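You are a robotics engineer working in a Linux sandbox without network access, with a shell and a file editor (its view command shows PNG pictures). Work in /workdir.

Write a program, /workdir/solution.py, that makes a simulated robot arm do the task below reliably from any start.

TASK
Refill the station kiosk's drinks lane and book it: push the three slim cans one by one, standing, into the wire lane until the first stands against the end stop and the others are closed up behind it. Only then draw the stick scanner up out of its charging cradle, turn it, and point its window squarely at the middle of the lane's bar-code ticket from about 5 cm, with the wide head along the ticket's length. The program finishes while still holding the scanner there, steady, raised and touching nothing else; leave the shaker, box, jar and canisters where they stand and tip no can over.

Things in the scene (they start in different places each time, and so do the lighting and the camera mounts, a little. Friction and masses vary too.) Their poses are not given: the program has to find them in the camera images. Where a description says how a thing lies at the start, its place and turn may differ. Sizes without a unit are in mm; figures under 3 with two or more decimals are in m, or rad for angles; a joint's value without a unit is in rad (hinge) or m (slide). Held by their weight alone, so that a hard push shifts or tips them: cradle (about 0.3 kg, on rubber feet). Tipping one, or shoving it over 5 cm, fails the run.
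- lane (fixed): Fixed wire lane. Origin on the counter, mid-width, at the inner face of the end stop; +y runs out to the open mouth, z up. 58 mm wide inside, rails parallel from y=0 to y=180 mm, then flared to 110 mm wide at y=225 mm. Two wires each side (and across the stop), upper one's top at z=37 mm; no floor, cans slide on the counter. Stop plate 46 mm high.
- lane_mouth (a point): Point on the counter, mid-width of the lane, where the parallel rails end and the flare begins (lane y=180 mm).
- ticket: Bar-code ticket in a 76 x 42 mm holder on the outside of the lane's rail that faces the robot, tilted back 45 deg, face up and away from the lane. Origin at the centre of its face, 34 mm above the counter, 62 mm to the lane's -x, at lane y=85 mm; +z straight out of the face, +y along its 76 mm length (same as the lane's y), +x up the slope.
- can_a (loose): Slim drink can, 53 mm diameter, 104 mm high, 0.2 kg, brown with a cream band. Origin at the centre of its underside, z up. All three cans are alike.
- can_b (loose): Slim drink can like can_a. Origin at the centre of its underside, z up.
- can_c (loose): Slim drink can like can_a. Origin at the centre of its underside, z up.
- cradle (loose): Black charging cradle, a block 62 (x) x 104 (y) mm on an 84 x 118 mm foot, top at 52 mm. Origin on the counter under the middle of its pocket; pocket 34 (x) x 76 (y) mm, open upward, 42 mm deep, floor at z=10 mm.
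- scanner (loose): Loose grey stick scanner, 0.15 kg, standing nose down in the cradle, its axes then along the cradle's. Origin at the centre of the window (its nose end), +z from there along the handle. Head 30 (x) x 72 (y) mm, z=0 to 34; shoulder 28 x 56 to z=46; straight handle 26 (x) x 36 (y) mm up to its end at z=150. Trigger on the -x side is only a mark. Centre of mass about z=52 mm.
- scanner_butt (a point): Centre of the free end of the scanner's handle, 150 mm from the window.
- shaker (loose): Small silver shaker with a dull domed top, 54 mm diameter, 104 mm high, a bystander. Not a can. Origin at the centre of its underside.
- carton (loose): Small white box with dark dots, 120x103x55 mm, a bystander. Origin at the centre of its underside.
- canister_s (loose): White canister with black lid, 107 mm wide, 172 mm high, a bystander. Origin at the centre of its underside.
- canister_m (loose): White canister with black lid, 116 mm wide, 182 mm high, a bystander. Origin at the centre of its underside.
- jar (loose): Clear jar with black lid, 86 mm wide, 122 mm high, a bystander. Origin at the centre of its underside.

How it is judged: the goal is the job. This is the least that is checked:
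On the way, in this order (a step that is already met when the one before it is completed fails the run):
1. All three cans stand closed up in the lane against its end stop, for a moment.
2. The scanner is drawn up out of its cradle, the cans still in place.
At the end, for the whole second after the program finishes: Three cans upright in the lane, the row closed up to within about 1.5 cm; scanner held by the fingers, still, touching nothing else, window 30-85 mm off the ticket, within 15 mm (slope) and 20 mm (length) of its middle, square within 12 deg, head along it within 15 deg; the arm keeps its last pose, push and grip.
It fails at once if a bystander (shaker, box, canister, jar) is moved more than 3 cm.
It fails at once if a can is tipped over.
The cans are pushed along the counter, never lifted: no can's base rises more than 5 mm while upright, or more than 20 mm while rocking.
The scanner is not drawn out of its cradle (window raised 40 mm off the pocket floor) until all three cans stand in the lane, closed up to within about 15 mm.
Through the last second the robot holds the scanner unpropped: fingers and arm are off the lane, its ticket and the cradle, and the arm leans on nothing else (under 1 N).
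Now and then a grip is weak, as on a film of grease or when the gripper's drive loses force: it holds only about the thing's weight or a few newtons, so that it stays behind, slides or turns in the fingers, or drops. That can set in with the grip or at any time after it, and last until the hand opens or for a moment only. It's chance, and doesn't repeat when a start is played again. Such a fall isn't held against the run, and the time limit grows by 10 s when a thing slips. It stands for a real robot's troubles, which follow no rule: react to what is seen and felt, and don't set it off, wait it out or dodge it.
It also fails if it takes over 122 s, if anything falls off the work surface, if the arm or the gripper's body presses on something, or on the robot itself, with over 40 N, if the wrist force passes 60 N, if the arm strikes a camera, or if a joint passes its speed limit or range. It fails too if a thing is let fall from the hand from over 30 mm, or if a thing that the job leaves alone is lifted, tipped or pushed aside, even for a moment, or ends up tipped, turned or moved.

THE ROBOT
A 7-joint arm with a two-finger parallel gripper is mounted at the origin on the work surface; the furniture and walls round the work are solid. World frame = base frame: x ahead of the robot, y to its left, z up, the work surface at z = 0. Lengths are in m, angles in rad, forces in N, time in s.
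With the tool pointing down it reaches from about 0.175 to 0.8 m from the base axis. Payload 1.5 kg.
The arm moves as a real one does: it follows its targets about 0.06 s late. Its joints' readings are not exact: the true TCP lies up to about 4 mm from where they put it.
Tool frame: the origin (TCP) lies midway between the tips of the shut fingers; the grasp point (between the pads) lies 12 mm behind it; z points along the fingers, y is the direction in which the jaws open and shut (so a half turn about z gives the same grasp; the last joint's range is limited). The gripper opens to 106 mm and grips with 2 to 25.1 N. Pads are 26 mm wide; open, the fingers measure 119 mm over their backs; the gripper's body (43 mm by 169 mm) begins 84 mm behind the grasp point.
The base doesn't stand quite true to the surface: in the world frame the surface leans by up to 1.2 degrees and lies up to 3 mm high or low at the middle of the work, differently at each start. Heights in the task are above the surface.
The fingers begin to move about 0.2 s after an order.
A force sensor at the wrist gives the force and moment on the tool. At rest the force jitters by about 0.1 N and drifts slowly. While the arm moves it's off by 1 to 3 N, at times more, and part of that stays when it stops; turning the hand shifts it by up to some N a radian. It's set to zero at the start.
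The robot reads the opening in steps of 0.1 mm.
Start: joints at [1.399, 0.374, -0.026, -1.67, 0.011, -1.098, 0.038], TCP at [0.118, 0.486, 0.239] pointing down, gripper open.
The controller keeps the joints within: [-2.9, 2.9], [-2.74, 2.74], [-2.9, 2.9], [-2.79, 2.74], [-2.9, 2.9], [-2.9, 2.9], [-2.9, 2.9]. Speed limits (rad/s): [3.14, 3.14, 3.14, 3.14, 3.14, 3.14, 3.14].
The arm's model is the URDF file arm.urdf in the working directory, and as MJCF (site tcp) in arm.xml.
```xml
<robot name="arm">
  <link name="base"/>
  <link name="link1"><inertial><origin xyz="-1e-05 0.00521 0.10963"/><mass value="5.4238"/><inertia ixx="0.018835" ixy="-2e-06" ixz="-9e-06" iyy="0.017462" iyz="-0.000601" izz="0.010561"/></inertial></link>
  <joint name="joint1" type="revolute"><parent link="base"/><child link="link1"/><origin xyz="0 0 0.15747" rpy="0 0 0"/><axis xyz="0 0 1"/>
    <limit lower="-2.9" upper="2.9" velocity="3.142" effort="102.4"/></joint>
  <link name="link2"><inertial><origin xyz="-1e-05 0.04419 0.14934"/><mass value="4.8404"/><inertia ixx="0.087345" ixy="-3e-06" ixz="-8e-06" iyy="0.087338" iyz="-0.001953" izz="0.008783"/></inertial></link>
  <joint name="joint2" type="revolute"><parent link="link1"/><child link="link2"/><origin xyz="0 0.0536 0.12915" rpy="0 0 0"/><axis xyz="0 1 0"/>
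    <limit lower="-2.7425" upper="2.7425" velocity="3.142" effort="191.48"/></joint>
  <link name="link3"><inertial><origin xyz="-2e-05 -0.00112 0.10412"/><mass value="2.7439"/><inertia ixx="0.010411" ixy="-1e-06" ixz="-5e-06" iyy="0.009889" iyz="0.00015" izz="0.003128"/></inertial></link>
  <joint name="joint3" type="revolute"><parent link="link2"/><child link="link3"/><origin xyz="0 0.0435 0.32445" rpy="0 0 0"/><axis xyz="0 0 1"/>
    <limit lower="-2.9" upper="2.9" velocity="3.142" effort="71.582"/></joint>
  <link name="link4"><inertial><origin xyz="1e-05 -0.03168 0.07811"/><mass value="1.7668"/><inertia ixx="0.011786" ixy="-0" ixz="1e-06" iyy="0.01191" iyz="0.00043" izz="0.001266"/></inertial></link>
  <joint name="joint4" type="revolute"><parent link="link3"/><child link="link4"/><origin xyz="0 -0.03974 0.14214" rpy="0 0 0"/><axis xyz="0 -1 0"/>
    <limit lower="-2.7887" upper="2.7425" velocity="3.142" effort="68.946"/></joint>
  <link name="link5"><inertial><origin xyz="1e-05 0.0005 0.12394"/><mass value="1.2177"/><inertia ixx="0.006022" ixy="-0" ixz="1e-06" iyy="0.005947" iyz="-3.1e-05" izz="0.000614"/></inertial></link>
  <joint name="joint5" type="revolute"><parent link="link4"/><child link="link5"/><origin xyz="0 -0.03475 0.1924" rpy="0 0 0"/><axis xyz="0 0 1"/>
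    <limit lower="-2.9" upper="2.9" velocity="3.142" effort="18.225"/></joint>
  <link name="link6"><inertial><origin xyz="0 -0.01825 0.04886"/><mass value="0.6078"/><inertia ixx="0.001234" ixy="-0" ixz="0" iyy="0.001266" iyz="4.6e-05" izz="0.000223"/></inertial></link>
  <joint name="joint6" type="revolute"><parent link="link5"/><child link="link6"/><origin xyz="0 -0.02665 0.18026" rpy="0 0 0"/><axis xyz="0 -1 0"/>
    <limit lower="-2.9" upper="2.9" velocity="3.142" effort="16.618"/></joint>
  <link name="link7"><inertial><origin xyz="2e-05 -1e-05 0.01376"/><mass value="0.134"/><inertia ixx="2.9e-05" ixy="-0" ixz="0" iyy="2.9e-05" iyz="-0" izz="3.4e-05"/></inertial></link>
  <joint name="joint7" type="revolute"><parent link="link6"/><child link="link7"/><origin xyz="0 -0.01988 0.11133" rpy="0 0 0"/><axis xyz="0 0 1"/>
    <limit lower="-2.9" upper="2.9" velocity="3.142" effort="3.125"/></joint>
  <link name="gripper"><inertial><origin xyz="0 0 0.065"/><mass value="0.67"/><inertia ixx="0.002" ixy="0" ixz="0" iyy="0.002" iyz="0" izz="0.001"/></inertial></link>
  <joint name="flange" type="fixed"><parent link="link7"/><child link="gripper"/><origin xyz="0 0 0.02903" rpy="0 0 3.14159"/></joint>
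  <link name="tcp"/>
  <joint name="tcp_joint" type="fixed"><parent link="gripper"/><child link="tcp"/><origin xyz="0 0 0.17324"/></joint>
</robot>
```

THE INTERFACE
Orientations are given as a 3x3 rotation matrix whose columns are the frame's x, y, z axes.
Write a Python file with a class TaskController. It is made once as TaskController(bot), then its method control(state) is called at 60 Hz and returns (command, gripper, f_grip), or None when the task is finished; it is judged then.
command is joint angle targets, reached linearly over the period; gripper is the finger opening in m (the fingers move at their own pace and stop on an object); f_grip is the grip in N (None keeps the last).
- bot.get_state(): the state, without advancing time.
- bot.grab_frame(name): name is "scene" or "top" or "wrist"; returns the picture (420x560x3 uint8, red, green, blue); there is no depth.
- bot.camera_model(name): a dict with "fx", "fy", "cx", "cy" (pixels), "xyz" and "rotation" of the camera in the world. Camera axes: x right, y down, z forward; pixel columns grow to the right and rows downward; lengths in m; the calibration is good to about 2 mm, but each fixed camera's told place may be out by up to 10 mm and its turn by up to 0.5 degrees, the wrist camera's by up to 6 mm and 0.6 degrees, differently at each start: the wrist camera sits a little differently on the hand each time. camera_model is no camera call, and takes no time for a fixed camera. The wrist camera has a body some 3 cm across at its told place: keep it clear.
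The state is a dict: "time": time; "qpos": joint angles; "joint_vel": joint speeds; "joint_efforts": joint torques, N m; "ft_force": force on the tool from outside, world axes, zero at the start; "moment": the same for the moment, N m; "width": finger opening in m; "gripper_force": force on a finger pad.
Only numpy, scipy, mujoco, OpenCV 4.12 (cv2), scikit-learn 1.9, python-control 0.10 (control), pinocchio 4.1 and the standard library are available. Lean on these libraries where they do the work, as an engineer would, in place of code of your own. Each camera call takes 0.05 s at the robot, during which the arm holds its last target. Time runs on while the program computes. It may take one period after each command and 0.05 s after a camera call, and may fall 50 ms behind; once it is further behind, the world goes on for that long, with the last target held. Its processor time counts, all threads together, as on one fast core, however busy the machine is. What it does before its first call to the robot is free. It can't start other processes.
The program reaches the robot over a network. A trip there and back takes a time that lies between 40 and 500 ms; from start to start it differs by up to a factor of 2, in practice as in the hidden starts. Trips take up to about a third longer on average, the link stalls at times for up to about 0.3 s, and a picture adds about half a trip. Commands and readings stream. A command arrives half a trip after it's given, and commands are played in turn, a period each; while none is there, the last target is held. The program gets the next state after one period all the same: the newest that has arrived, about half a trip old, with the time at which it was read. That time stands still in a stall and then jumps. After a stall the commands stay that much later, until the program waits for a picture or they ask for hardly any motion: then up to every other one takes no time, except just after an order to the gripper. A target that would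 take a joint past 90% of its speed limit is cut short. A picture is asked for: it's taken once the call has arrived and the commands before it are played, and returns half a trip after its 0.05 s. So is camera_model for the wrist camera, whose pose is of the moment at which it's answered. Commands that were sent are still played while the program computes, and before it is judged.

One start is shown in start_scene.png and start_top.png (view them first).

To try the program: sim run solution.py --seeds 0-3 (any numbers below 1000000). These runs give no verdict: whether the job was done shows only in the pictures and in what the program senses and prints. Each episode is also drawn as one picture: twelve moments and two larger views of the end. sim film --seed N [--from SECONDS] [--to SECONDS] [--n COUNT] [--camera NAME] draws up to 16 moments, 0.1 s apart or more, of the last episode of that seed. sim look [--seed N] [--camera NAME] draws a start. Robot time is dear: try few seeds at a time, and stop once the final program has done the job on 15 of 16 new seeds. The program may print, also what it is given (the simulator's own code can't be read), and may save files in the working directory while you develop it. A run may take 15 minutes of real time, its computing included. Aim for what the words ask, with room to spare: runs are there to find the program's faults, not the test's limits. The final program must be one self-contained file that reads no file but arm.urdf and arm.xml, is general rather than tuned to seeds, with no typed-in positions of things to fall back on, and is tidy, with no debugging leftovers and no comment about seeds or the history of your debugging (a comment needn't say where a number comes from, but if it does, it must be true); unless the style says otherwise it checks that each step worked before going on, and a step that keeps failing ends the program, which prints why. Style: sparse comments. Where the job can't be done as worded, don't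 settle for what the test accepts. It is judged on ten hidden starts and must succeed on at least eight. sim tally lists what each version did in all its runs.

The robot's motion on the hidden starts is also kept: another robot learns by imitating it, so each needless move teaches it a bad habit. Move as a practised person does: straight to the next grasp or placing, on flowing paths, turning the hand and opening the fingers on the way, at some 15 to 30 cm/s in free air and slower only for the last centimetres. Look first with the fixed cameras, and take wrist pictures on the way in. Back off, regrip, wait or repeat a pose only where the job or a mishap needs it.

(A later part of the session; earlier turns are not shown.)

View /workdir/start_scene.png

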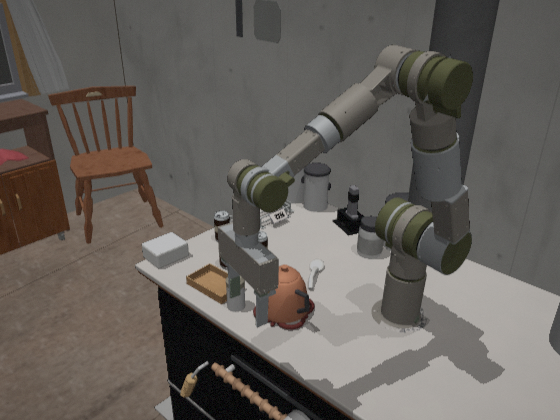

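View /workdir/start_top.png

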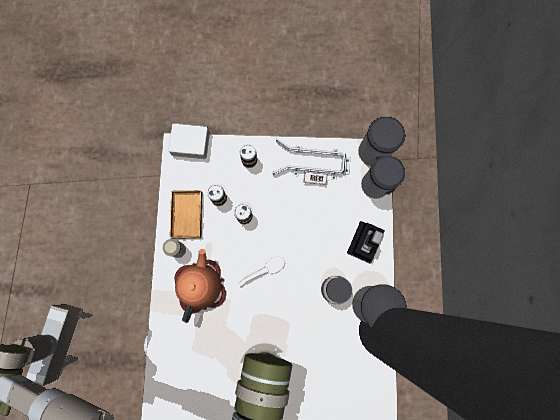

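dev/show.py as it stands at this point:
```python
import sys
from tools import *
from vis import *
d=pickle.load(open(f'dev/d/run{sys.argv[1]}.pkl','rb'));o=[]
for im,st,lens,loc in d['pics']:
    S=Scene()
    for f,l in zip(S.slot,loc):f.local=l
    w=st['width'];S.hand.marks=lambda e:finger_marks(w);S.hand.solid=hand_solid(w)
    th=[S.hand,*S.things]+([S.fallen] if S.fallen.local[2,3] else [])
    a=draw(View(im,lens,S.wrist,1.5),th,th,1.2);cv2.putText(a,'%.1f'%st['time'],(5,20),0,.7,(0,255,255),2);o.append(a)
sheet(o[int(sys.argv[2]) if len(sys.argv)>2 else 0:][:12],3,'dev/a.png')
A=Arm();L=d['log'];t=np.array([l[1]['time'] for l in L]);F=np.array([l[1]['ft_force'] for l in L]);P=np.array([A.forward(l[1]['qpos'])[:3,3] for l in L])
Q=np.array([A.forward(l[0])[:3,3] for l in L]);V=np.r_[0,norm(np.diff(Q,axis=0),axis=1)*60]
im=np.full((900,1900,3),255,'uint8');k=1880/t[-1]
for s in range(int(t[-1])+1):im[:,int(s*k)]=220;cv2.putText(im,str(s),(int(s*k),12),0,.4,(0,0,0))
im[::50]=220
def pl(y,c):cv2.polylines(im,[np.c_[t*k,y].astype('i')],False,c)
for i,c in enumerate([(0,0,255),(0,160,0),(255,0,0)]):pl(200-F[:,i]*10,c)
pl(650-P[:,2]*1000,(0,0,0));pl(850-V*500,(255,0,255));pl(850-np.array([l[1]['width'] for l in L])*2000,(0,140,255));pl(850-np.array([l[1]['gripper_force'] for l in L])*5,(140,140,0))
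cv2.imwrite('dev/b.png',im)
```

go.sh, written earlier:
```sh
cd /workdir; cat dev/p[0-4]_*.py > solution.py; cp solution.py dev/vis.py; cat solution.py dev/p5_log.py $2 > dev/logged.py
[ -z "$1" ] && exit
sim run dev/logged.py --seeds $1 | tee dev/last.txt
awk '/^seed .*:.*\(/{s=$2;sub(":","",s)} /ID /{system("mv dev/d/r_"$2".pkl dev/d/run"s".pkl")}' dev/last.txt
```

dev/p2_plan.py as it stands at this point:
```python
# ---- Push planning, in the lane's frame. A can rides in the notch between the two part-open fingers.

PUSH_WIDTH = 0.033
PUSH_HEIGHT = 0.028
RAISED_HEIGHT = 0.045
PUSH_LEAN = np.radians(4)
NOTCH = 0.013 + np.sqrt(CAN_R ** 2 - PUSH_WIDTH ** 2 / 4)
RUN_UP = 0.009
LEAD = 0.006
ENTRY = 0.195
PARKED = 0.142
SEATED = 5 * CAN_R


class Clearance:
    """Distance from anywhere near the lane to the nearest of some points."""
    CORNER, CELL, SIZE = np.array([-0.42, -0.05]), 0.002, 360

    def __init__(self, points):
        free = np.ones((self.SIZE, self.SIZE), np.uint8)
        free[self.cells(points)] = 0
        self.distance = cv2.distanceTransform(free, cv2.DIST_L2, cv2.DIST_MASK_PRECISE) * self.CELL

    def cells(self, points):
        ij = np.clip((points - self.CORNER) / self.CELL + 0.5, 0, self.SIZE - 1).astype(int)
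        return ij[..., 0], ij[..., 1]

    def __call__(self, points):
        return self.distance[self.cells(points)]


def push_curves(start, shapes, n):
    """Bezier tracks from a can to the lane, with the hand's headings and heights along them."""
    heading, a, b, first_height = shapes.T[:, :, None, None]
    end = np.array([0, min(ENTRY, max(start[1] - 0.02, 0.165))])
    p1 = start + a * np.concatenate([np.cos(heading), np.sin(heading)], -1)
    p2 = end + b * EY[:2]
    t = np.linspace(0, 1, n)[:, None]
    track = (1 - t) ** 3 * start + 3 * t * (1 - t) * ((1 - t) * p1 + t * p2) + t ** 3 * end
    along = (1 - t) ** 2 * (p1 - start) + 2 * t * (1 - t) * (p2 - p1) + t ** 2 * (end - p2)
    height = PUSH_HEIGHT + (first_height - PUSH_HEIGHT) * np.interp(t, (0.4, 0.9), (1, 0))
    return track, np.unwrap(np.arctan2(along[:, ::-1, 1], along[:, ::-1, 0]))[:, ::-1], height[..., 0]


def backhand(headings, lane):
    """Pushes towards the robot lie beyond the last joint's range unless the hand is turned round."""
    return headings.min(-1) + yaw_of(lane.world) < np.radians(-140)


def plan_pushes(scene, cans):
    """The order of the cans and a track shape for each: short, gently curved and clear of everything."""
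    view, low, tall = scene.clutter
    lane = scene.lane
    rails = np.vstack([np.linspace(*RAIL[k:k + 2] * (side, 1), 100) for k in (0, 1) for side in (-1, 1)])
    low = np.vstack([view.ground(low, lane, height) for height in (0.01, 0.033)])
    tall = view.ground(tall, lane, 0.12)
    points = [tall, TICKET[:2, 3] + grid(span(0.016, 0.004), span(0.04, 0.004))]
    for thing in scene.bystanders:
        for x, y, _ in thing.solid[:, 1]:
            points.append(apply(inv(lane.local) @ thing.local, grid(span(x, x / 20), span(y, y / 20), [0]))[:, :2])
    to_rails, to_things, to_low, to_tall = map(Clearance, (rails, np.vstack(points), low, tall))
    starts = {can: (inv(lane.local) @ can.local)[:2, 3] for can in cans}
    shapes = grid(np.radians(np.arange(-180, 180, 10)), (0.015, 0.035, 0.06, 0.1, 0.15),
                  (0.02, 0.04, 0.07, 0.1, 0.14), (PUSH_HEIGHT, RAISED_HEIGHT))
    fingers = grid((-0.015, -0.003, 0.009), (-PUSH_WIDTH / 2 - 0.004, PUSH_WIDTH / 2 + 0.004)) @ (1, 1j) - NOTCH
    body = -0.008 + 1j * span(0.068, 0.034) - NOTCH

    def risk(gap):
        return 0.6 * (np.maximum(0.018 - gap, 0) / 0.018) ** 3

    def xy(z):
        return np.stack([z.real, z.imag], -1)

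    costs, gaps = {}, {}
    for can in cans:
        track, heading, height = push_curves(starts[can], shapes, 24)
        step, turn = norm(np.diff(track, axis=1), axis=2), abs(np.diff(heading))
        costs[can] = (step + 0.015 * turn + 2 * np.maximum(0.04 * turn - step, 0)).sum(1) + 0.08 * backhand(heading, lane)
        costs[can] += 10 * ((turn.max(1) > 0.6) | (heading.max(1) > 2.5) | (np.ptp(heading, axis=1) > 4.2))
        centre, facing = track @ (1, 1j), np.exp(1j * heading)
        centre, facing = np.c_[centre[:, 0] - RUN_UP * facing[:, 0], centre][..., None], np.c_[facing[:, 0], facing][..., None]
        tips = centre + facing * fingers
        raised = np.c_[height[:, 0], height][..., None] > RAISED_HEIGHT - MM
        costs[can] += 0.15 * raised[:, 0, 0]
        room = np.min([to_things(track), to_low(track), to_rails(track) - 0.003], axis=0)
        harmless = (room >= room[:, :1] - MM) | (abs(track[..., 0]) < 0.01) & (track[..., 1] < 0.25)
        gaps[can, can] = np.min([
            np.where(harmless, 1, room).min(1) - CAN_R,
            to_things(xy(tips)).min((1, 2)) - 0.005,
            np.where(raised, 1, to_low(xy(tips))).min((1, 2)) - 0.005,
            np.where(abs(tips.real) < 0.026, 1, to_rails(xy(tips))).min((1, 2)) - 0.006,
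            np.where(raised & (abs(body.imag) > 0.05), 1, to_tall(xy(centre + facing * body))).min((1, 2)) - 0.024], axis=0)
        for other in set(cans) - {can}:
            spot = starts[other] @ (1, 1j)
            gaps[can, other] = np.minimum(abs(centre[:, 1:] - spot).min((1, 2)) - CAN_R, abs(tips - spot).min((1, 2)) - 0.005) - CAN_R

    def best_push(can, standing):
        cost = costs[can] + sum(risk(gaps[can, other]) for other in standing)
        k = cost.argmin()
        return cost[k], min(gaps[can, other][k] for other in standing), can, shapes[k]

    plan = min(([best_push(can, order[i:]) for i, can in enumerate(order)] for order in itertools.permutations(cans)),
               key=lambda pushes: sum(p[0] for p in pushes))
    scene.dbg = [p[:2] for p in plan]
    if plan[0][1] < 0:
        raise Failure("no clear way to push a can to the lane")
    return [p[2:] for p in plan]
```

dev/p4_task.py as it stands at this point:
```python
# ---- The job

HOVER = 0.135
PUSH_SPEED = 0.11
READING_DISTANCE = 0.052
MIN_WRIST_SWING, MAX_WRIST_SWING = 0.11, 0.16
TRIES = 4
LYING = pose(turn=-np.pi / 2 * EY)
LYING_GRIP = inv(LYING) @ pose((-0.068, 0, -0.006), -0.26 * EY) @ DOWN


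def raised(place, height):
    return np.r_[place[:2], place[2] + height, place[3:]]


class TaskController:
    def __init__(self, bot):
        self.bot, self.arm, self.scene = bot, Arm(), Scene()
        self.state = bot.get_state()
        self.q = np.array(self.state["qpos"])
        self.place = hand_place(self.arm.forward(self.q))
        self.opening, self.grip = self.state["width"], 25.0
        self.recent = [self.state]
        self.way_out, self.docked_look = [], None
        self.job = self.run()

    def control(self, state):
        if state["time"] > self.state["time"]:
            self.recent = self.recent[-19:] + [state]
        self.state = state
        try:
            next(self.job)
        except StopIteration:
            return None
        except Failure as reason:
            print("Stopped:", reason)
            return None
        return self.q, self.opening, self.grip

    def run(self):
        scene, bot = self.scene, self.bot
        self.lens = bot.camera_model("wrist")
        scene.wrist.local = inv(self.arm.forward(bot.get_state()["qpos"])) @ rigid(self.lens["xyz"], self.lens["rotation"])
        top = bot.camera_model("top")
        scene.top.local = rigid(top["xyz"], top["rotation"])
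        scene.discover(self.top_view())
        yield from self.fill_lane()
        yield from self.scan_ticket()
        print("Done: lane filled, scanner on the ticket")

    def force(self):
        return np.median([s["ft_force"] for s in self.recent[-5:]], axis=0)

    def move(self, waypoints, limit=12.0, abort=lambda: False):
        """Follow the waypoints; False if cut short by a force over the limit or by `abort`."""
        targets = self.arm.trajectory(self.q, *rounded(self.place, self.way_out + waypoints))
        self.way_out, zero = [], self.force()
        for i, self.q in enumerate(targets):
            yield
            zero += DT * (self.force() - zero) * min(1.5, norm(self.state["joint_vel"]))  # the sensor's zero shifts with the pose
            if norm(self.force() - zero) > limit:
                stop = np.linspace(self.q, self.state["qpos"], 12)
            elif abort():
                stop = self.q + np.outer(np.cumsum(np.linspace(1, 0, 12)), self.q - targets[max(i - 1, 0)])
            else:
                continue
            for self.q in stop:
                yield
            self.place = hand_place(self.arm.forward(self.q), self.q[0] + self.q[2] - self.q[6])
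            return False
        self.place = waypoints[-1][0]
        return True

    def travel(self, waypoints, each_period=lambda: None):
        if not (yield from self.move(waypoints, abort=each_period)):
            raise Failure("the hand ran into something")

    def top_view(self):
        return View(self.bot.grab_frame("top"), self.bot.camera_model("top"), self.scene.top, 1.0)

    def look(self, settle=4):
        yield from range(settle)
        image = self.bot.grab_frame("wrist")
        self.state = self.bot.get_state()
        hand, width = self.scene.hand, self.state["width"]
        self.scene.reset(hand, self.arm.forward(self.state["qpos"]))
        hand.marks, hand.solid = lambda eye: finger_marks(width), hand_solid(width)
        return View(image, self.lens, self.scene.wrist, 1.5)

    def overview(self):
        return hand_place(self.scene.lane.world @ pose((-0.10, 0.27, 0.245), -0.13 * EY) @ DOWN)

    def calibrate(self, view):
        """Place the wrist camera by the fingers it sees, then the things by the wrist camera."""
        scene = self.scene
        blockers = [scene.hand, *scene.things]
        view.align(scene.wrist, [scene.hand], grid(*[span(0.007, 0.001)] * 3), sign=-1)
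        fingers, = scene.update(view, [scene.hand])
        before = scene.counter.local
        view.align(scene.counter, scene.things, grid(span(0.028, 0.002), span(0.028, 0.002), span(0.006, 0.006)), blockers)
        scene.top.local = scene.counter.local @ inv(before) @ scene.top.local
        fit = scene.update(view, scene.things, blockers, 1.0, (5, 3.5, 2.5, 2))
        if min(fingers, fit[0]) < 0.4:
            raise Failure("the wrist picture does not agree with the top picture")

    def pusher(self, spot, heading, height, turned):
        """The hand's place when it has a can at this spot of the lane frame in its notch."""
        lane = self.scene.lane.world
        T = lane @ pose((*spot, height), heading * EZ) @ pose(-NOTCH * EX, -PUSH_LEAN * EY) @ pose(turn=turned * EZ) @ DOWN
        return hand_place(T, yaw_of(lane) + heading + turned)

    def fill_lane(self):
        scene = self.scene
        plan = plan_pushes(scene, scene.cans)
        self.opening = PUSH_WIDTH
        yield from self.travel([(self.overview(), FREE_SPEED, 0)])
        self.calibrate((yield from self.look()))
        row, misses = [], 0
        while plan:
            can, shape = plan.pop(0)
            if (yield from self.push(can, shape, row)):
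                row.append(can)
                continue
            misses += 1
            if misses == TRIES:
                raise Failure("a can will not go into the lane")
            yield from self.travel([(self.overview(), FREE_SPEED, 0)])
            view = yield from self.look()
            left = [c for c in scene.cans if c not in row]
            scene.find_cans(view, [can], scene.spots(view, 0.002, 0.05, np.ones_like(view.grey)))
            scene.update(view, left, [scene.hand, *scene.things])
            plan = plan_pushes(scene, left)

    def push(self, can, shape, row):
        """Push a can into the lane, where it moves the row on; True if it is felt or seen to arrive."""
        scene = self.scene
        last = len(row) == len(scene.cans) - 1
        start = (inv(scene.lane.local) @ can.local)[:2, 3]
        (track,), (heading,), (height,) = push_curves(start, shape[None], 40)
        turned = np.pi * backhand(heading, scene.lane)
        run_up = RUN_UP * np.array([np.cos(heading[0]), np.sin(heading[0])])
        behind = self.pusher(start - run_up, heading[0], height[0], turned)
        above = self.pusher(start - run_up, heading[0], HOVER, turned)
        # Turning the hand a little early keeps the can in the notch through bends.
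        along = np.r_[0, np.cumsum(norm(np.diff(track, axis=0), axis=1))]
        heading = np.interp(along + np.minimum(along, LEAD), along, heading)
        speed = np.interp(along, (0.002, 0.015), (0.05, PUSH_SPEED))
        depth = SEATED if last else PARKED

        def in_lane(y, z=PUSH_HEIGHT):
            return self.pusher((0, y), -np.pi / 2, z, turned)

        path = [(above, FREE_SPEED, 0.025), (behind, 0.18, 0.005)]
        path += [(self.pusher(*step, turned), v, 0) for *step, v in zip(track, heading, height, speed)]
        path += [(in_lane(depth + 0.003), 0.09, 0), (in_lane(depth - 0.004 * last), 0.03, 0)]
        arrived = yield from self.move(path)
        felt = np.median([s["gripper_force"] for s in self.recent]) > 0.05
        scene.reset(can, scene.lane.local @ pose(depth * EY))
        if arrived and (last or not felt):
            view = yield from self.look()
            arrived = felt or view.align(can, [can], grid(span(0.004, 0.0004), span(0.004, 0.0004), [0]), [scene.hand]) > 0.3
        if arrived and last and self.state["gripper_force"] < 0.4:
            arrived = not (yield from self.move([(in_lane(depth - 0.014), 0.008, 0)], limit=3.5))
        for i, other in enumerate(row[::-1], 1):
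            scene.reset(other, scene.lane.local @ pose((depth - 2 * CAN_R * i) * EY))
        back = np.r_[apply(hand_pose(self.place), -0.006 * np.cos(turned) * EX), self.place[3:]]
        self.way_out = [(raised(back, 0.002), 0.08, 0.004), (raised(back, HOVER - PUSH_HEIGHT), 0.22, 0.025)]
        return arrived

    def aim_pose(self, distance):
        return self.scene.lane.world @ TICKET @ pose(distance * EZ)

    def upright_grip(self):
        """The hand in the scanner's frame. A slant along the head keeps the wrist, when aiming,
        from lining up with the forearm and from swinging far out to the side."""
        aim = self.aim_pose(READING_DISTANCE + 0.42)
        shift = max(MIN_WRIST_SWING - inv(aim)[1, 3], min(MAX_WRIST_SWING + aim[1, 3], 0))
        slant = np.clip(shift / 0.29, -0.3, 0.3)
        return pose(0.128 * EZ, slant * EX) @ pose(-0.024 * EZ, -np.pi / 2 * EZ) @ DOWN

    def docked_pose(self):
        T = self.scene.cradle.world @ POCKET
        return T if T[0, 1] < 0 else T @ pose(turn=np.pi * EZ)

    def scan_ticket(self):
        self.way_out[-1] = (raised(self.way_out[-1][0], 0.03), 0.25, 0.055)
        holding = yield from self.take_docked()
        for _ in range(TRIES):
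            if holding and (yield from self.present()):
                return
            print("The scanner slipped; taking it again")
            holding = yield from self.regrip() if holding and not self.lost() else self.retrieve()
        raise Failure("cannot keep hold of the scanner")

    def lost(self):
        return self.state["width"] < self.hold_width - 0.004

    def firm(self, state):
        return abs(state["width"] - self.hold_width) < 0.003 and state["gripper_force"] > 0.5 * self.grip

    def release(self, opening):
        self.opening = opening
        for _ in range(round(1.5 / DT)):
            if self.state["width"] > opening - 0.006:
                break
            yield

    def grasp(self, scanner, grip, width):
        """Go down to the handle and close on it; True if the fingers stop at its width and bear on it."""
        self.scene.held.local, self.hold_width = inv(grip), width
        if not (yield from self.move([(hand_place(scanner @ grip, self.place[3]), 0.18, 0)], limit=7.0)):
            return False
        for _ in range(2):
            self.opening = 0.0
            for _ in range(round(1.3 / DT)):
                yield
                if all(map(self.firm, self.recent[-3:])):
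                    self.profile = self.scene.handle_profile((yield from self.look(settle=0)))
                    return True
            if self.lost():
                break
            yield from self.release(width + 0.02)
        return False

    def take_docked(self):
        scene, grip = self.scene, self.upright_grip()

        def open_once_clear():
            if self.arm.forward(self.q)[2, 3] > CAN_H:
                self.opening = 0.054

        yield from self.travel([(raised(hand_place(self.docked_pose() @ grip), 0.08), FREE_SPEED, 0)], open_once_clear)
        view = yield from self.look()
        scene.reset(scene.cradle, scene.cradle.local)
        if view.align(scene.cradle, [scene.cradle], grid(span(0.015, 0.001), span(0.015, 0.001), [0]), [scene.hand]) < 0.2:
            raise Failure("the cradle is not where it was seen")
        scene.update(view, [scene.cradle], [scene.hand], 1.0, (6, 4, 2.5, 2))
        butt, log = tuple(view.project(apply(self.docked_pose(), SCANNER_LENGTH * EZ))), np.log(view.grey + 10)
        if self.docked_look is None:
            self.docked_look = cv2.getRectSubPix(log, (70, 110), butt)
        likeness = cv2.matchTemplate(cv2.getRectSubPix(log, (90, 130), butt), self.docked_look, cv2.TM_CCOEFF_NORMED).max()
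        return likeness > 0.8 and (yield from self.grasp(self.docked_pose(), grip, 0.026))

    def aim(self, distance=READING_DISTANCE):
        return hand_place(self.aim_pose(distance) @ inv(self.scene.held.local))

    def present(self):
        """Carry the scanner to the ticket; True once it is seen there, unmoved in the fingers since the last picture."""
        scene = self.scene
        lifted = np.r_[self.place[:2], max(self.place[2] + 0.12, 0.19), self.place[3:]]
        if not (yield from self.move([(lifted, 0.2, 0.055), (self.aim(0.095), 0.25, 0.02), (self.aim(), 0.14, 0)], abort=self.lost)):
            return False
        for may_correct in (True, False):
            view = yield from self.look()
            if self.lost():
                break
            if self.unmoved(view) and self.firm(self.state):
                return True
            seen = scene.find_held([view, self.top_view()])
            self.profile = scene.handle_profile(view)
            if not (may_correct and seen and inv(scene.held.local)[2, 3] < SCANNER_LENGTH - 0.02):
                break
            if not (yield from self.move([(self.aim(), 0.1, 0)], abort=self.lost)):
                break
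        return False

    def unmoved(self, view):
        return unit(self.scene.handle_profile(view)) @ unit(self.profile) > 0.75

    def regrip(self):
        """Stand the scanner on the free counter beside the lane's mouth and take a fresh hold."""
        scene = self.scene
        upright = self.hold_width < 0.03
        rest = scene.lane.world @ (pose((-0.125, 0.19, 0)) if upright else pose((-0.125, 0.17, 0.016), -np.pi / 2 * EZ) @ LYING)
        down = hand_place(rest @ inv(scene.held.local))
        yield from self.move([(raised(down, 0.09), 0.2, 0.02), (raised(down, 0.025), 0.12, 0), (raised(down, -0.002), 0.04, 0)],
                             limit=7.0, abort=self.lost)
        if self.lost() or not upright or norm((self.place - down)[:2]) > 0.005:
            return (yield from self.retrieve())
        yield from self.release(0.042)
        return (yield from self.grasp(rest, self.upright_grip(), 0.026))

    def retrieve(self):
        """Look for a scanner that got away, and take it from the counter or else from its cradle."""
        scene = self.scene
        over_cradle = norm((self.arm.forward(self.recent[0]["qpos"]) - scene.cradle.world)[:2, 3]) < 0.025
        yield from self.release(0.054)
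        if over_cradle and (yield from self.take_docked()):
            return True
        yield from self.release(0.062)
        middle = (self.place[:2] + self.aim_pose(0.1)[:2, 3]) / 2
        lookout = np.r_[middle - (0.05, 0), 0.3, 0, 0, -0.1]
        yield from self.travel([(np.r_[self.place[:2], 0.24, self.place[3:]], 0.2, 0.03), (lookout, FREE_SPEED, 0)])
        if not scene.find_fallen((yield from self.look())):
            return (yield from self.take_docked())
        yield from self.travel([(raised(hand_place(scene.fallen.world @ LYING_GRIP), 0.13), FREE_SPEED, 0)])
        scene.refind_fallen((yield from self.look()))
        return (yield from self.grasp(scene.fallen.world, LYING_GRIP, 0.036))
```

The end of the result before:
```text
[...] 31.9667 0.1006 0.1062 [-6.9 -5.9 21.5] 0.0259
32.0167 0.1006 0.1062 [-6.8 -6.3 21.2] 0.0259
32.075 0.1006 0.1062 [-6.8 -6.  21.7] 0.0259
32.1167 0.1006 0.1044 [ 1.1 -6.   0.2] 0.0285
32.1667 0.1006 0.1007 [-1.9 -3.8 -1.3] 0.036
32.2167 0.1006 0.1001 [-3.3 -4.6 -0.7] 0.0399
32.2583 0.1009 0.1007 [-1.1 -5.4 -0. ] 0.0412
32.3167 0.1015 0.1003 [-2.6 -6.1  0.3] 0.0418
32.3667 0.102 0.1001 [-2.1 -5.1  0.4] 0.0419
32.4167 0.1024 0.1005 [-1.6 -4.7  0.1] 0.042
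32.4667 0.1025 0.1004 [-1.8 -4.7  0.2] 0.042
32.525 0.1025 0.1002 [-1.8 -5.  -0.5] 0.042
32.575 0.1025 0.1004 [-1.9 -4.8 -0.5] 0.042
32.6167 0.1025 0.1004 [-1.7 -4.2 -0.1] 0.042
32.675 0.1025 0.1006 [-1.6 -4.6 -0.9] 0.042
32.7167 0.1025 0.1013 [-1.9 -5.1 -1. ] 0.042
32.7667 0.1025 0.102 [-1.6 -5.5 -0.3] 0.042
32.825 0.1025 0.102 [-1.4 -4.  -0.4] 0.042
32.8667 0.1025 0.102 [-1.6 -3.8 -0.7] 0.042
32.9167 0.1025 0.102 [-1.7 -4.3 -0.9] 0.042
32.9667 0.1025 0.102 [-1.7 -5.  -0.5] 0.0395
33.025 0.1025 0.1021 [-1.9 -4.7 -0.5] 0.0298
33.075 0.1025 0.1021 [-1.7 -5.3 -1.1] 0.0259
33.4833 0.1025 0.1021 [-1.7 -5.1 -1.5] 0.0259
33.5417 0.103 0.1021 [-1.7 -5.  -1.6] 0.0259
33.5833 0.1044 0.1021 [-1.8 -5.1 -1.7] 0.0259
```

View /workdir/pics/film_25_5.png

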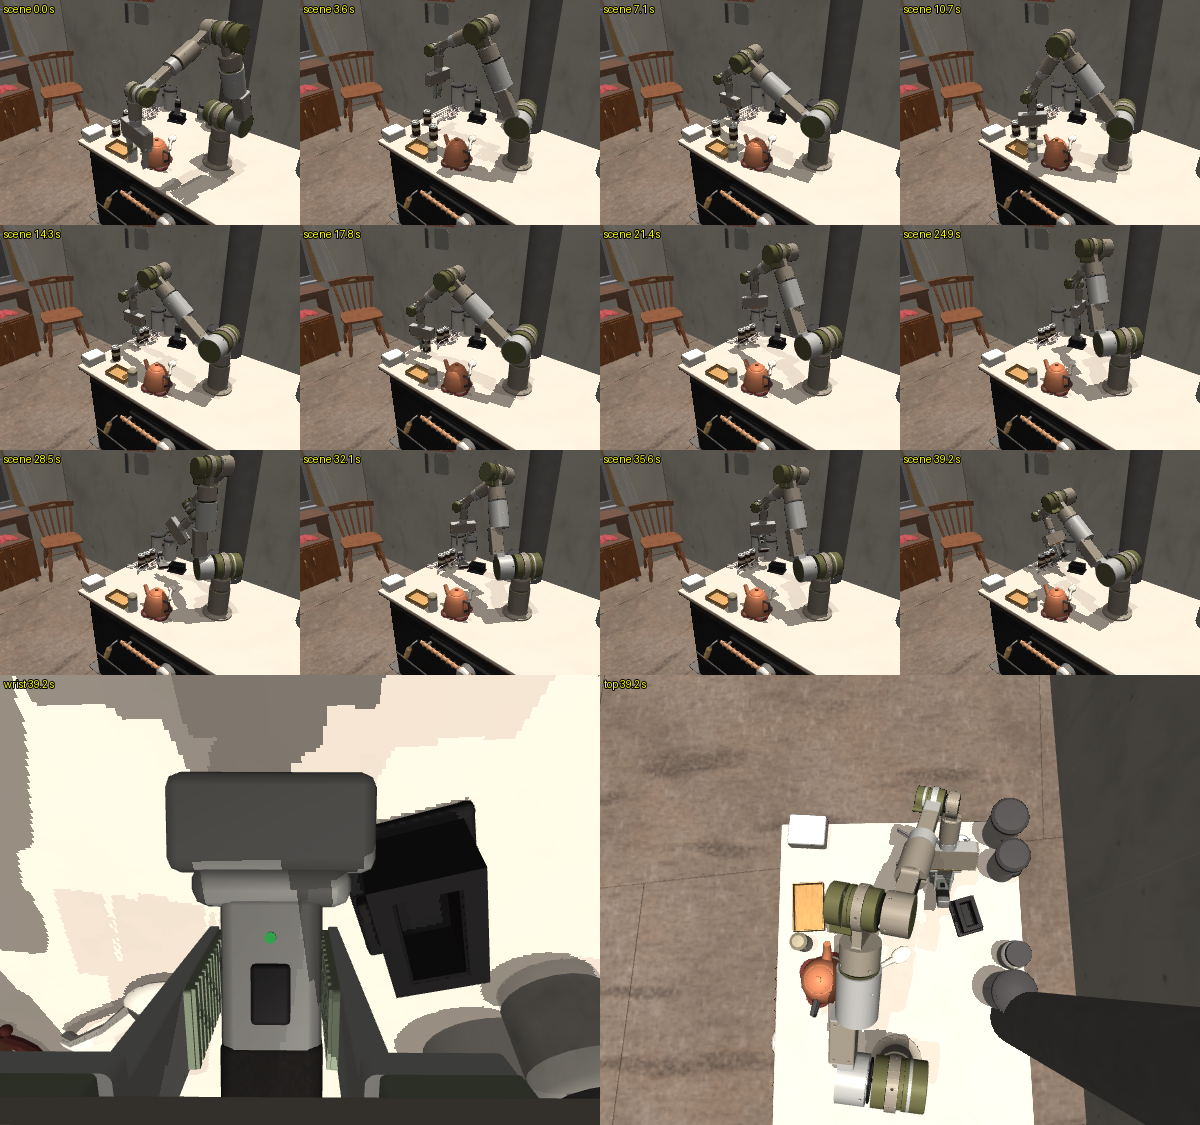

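```bash
cd /workdir; python - <<'E'
s=open('dev/p2_plan.py').read()
s=s.replace("    scene.dbg = [p[:2] for p in plan]\n    if plan[0][1] < 0:","    if min(p[1] for p in plan) < -0.002:")
open('dev/p2_plan.py','w').write(s)
s=open('dev/p1_vis.py').read()
s=s.replace("RAIL = np","LANE_SOLID = np.array([[(-35, -12, 0), (35, 180, 40)], [(-61, 180, 0), (61, 228, 37)], [(-78, 46, 0), (-35, 124, 45)]]) * MM\nRAIL = np")
open('dev/p1_vis.py','w').write(s)
s=open('dev/p4_task.py').read()
s=s.replace("LYING_GRIP = inv(LYING) @ pose((-0.068, 0, -0.006), -0.26 * EY) @ DOWN\n","")
s=s.replace("TRIES = 4\n","GRASP_OPENING = 0.054\nTRIES = 4\n").replace("self.opening = 0.054","self.opening = GRASP_OPENING").replace("release(0.054)","release(GRASP_OPENING)").replace("release(0.062)","release(GRASP_OPENING)")
s=s.replace("(raised(down, -0.002), 0.04, 0)","(raised(down, 0.004), 0.04, 0)")
s=s.replace("middle - (0.05, 0)","middle - (0.03, 0)")
a=s.index("        yield from self.travel([(raised(hand_place(scene.fallen.world")
s=s[:a]+'''        yield from self.travel([(raised(hand_place(scene.fallen.world @ self.lying_grip()), 0.13), FREE_SPEED, 0)])
        scene.refind_fallen((yield from self.look()))
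        return (yield from self.grasp(scene.fallen.world, self.lying_grip(), 0.036, speed=0.08))

    def lying_grip(self):
        """A hold across the fallen scanner's handle, near its centre of mass, with the hand clear of its neighbours."""
        scene = self.scene
        hand = box_edges(hand_solid(GRASP_OPENING), 0.008)[:, 0]
        solids = [(scene.lane, LANE_SOLID), (scene.cradle, CRADLE_SOLID)] + [(can, CAN_SOLID) for can in scene.cans]
        options = []
        for along, pitch, roll in grid((0.068, 0.085, 0.1, 0.115), (-0.05, 0.1, 0.26, 0.5), (-0.2, 0, 0.2)):
            grip = inv(LYING) @ pose(-along * EX, (roll, -pitch, 0)) @ pose(-0.006 * EZ) @ DOWN
            T = scene.fallen.world @ grip
            cost = along + 0.1 * abs(roll) - 0.05 * pitch + 0.2 * T[2, 2]
            for thing, solid in solids:
                points = apply(inv(thing.world) @ T, hand)[:, None]
                cost += 10 * max(0.005 - np.maximum(solid[:, 0] - points, points - solid[:, 1]).max(2).min(), 0)
            options.append((cost, grip))
        return min(options, key=lambda option: option[0])[1]
'''
s=s.replace("def grasp(self, scanner, grip, width):","def grasp(self, scanner, grip, width, speed=0.18):").replace("self.place[3]), 0.18, 0)], limit=7.0)","self.place[3]), speed, 0)], limit=8.0)")
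s=s.replace('''        for _ in range(TRIES):
            if holding and (yield from self.present()):
                return
            print("The scanner slipped; taking it again")
            holding = yield from self.regrip() if holding and not self.lost() else self.retrieve()
        raise Failure("cannot keep hold of the scanner")
''','''        for attempt in itertools.count(1):
            if holding and (yield from self.present()):
                return
            if attempt == TRIES:
                raise Failure("cannot get and keep hold of the scanner")
            print("No firm hold on the scanner; taking it again")
            holding = yield from (self.regrip() if holding and not self.lost() else self.retrieve())
''')
s=s.replace('''            if not (yield from self.move([(self.aim(), 0.1, 0)], abort=self.lost)):
                break''','''            error = self.aim() - self.place
            off = norm(error[:3]) > 0.005 or norm(error[3:]) > 0.05
            if off and not (yield from self.move([(self.aim(), 0.1, 0)], abort=self.lost)):
                break''')
open('dev/p4_task.py','w').write(s)
E
cat > dev/inj_miss.py <<'E'
_L3 = TaskController
class TaskController(_L3):
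    done = False
    def push(s, can, shape, row):
        if not s.done and len(row) == 2:
            s.done = True; can.local = s.scene.lane.local @ pose((0, .24, 0)); shape = np.array([-np.pi / 2, .015, .02, PUSH_HEIGHT])
            s.lie = True
            p = s.pusher((0, .24), -np.pi / 2, HOVER, 0)
            yield from s.travel([(p, .2, 0)])
            return False
        return (yield from super().push(can, shape, row))
E
(cat dev/inj_miss.py dev/inj_t.py; echo "T0,TN,WW=100,30,.06") > dev/inj.py; bash dev/go.sh 10-10 dev/inj.py;  (cat dev/inj_t.py; echo "T0,TN,WW=42,25,.031") > dev/inj.py; bash dev/go.sh 179-179 dev/inj.py; python dev/show.py 10 1; cp dev/a.png dev/c.png;python dev/show.py 179 3
```

View /workdir/dev/c.png

View /workdir/dev/a.png

```text
seed 10: stopped at 40.98 s: the force at the wrist passed 60 N (40.98 s, 1.4 s of it while the program computed)
  peaks (forces smoothed over 0.04 s; joint_speed as a share of its limit): {'wrist_N': 60.95, 'joint_speed': 0.64}
  printed:
      fit [0.98 1.   0.94 0.9  1.  ]
    look 4.2 w 33.0 g 0.0  align 0.70 [ 3. -4.  3.]  fit [0.87]  align 0.59 [ 0. -0.  0.]  fit [0.91 1.   1.   0.99 0.9 ]
    look 18.5 w 33.0 g 0.0  fit [0.94]
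    look 24.9 w 33.0 g 1.0
    look 27.6 w 54.0 g 0.0  align 0.78 [0. 0. 0.]  fit [0.87]  like 1.00
    look 29.6 w 25.9 g 24.8
    look 32.4 w 32.2 g 0.0  same -0.04  held True [ 1.1  0.  -1. ] [0. 2. 0.] [0.10000000149011612, 0.14000000059604645]
    look 33.6 w 0.4 g 0.0No firm hold on the scanner; taking it again
    
    look 36.5 w 54.0 g 0.0  fit [0.51]  fallen True [ 0.4934 -0.1542  0.0624] [-0.8137 -0.4891 -0.3141] [0.4973]
    look 38.9 w 54.0 g 0.0  fallen False [ 0.5051 -0.1681  0.0623] [-0.8496 -0.4237 -0.3141] [0.2373]
seed 10 drawn, picture: /workdir/pics/film_28_10.png
1 run
seed 179: ran (39.42 s, 1.48 s of it while the program computed)
  peaks (forces smoothed over 0.04 s; joint_speed as a share of its limit): {'wrist_N': 4.29, 'joint_speed': 0.64}
  printed:
      fit [0.98 1.   0.98 0.98 0.97]
    look 4.3 w 33.0 g 0.0  align 0.69 [-2. -2. -1.]  fit [0.91]  align 0.54 [-8. 10. -6.]  fit [0.87 1.   0.77 0.98 0.97]
    look 19.2 w 33.0 g 1.3
    look 22.0 w 54.0 g 0.0  align 0.83 [0. 2. 0.]  fit [0.89]  like 1.00
    look 24.0 w 25.9 g 24.8
    CUT 25.9 [ 0.4465 -0.0715  0.1734 -1.5044  0.2292 -0.7352] 0.0005250000000000001
    No firm hold on the scanner; taking it again
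    
    look 28.6 w 54.0 g 0.0  fit [0.87]  fallen True [ 0.4485 -0.0689  0.0084] [-0.2415  0.9704 -0.0095] [0.7117]
    look 31.6 w 54.0 g 0.0  fit [0.79]  fallen True [ 0.445  -0.0702  0.0091] [-0.2411  0.9704 -0.0131] [0.7149]
    look 34.7 w 36.2 g 24.8
    look 37.5 w 36.2 g 24.8  same 0.95Done: lane filled, scanner on the ticket
    
    ID e16751
seed 179 drawn, picture: /workdir/pics/film_29_179.png
1 run
Traceback (most recent call last):
  File "/workdir/dev/show.py", line 4, in <module>
    d=pickle.load(open(f'dev/d/run{sys.argv[1]}.pkl','rb'));o=[]
                  ~~~~^^^^^^^^^^^^^^^^^^^^^^^^^^^^^^^^^^^^
FileNotFoundError: [Errno 2] No such file or directory: 'dev/d/run10.pkl'
```

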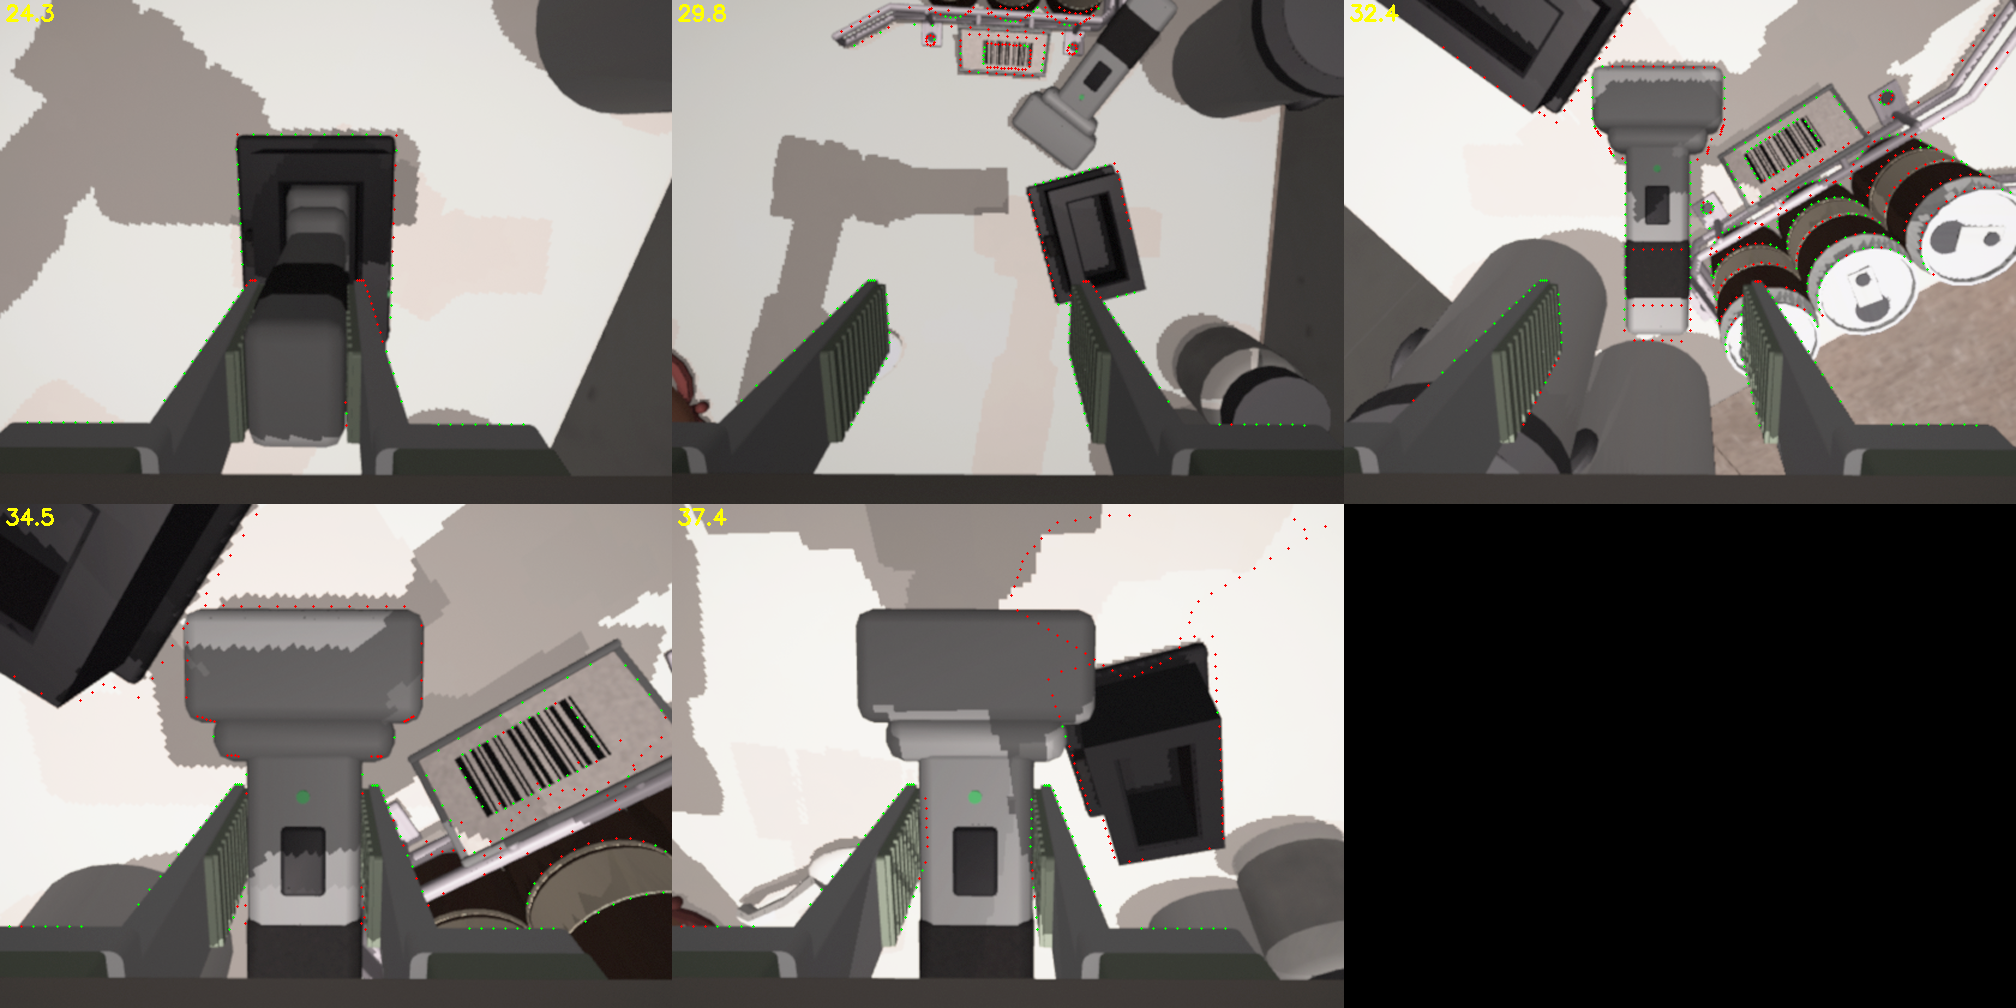

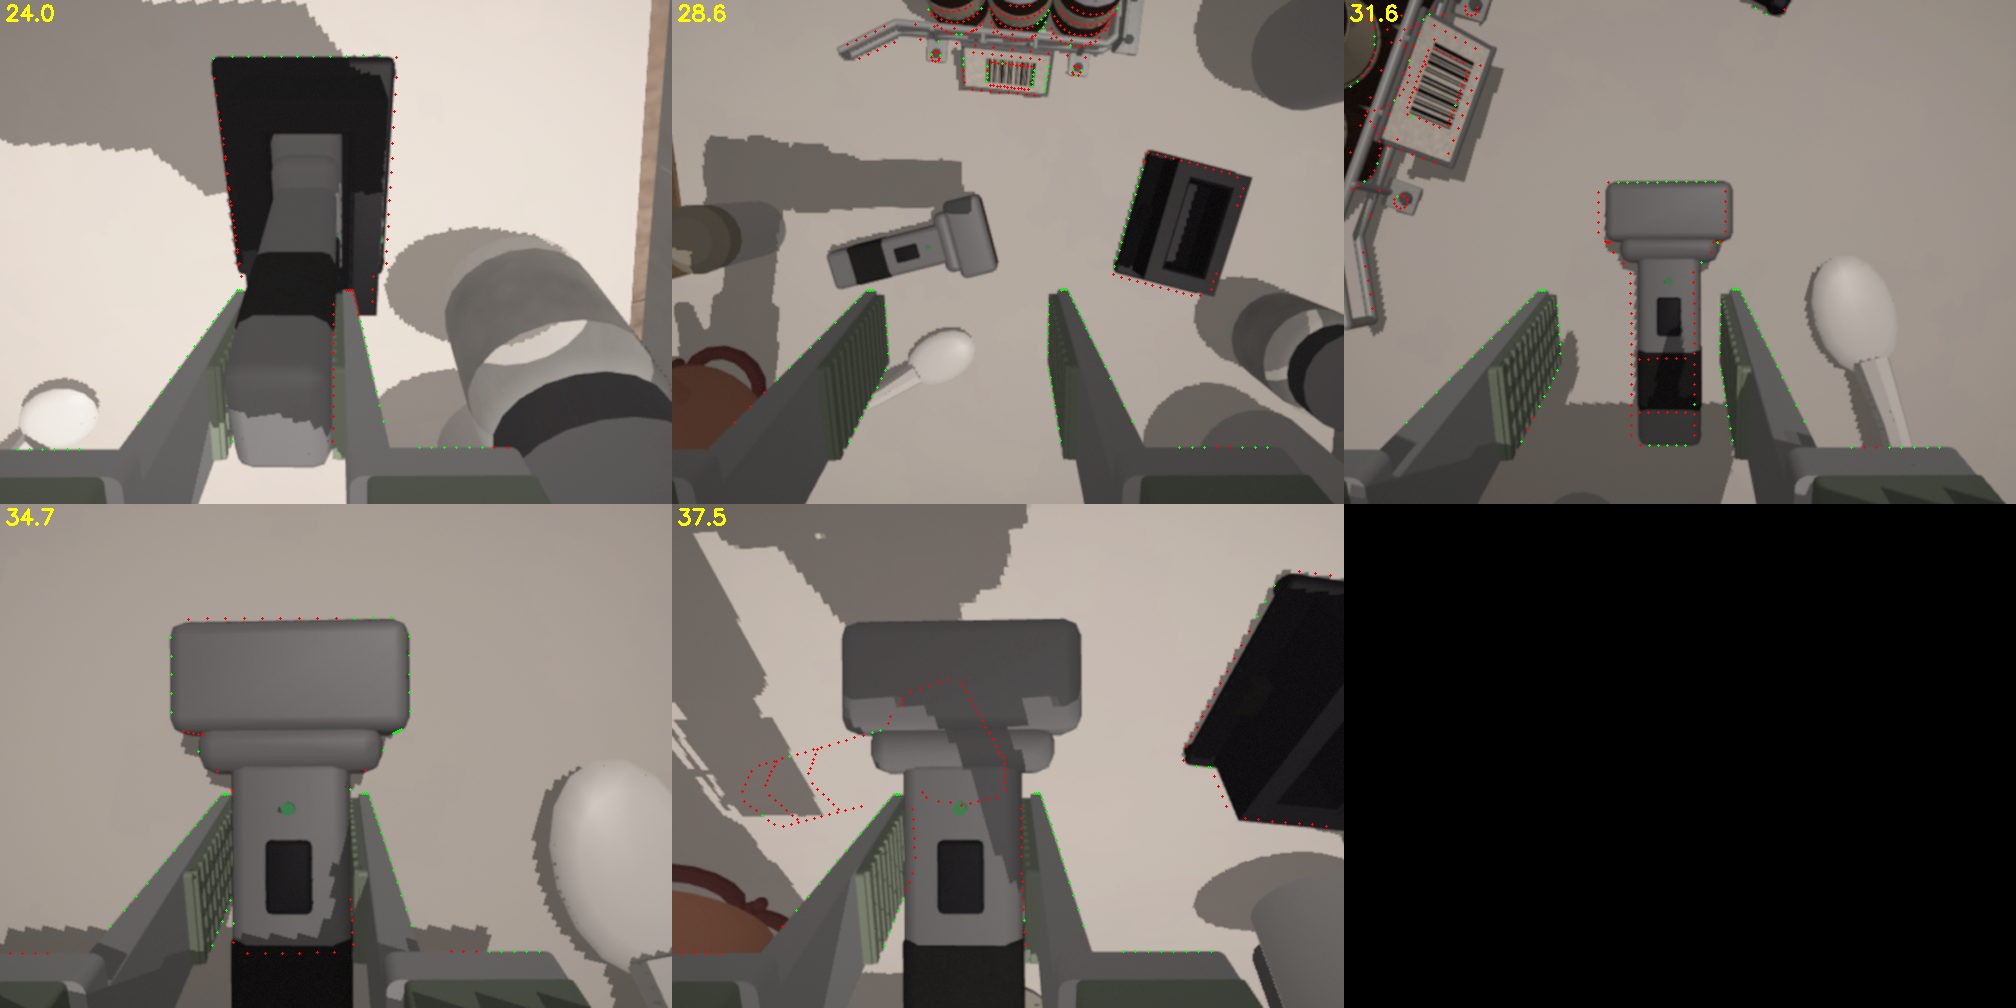

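```bash
cd /workdir; sim film --seed 10 --from 32 --to 39 --n 12 --camera wrist | tee dev/o1; cp $(awk '/picture/{print $NF}' dev/o1) dev/a.png
```

View /workdir/dev/a.png

```text
picture: /workdir/pics/part_0_10.png
```

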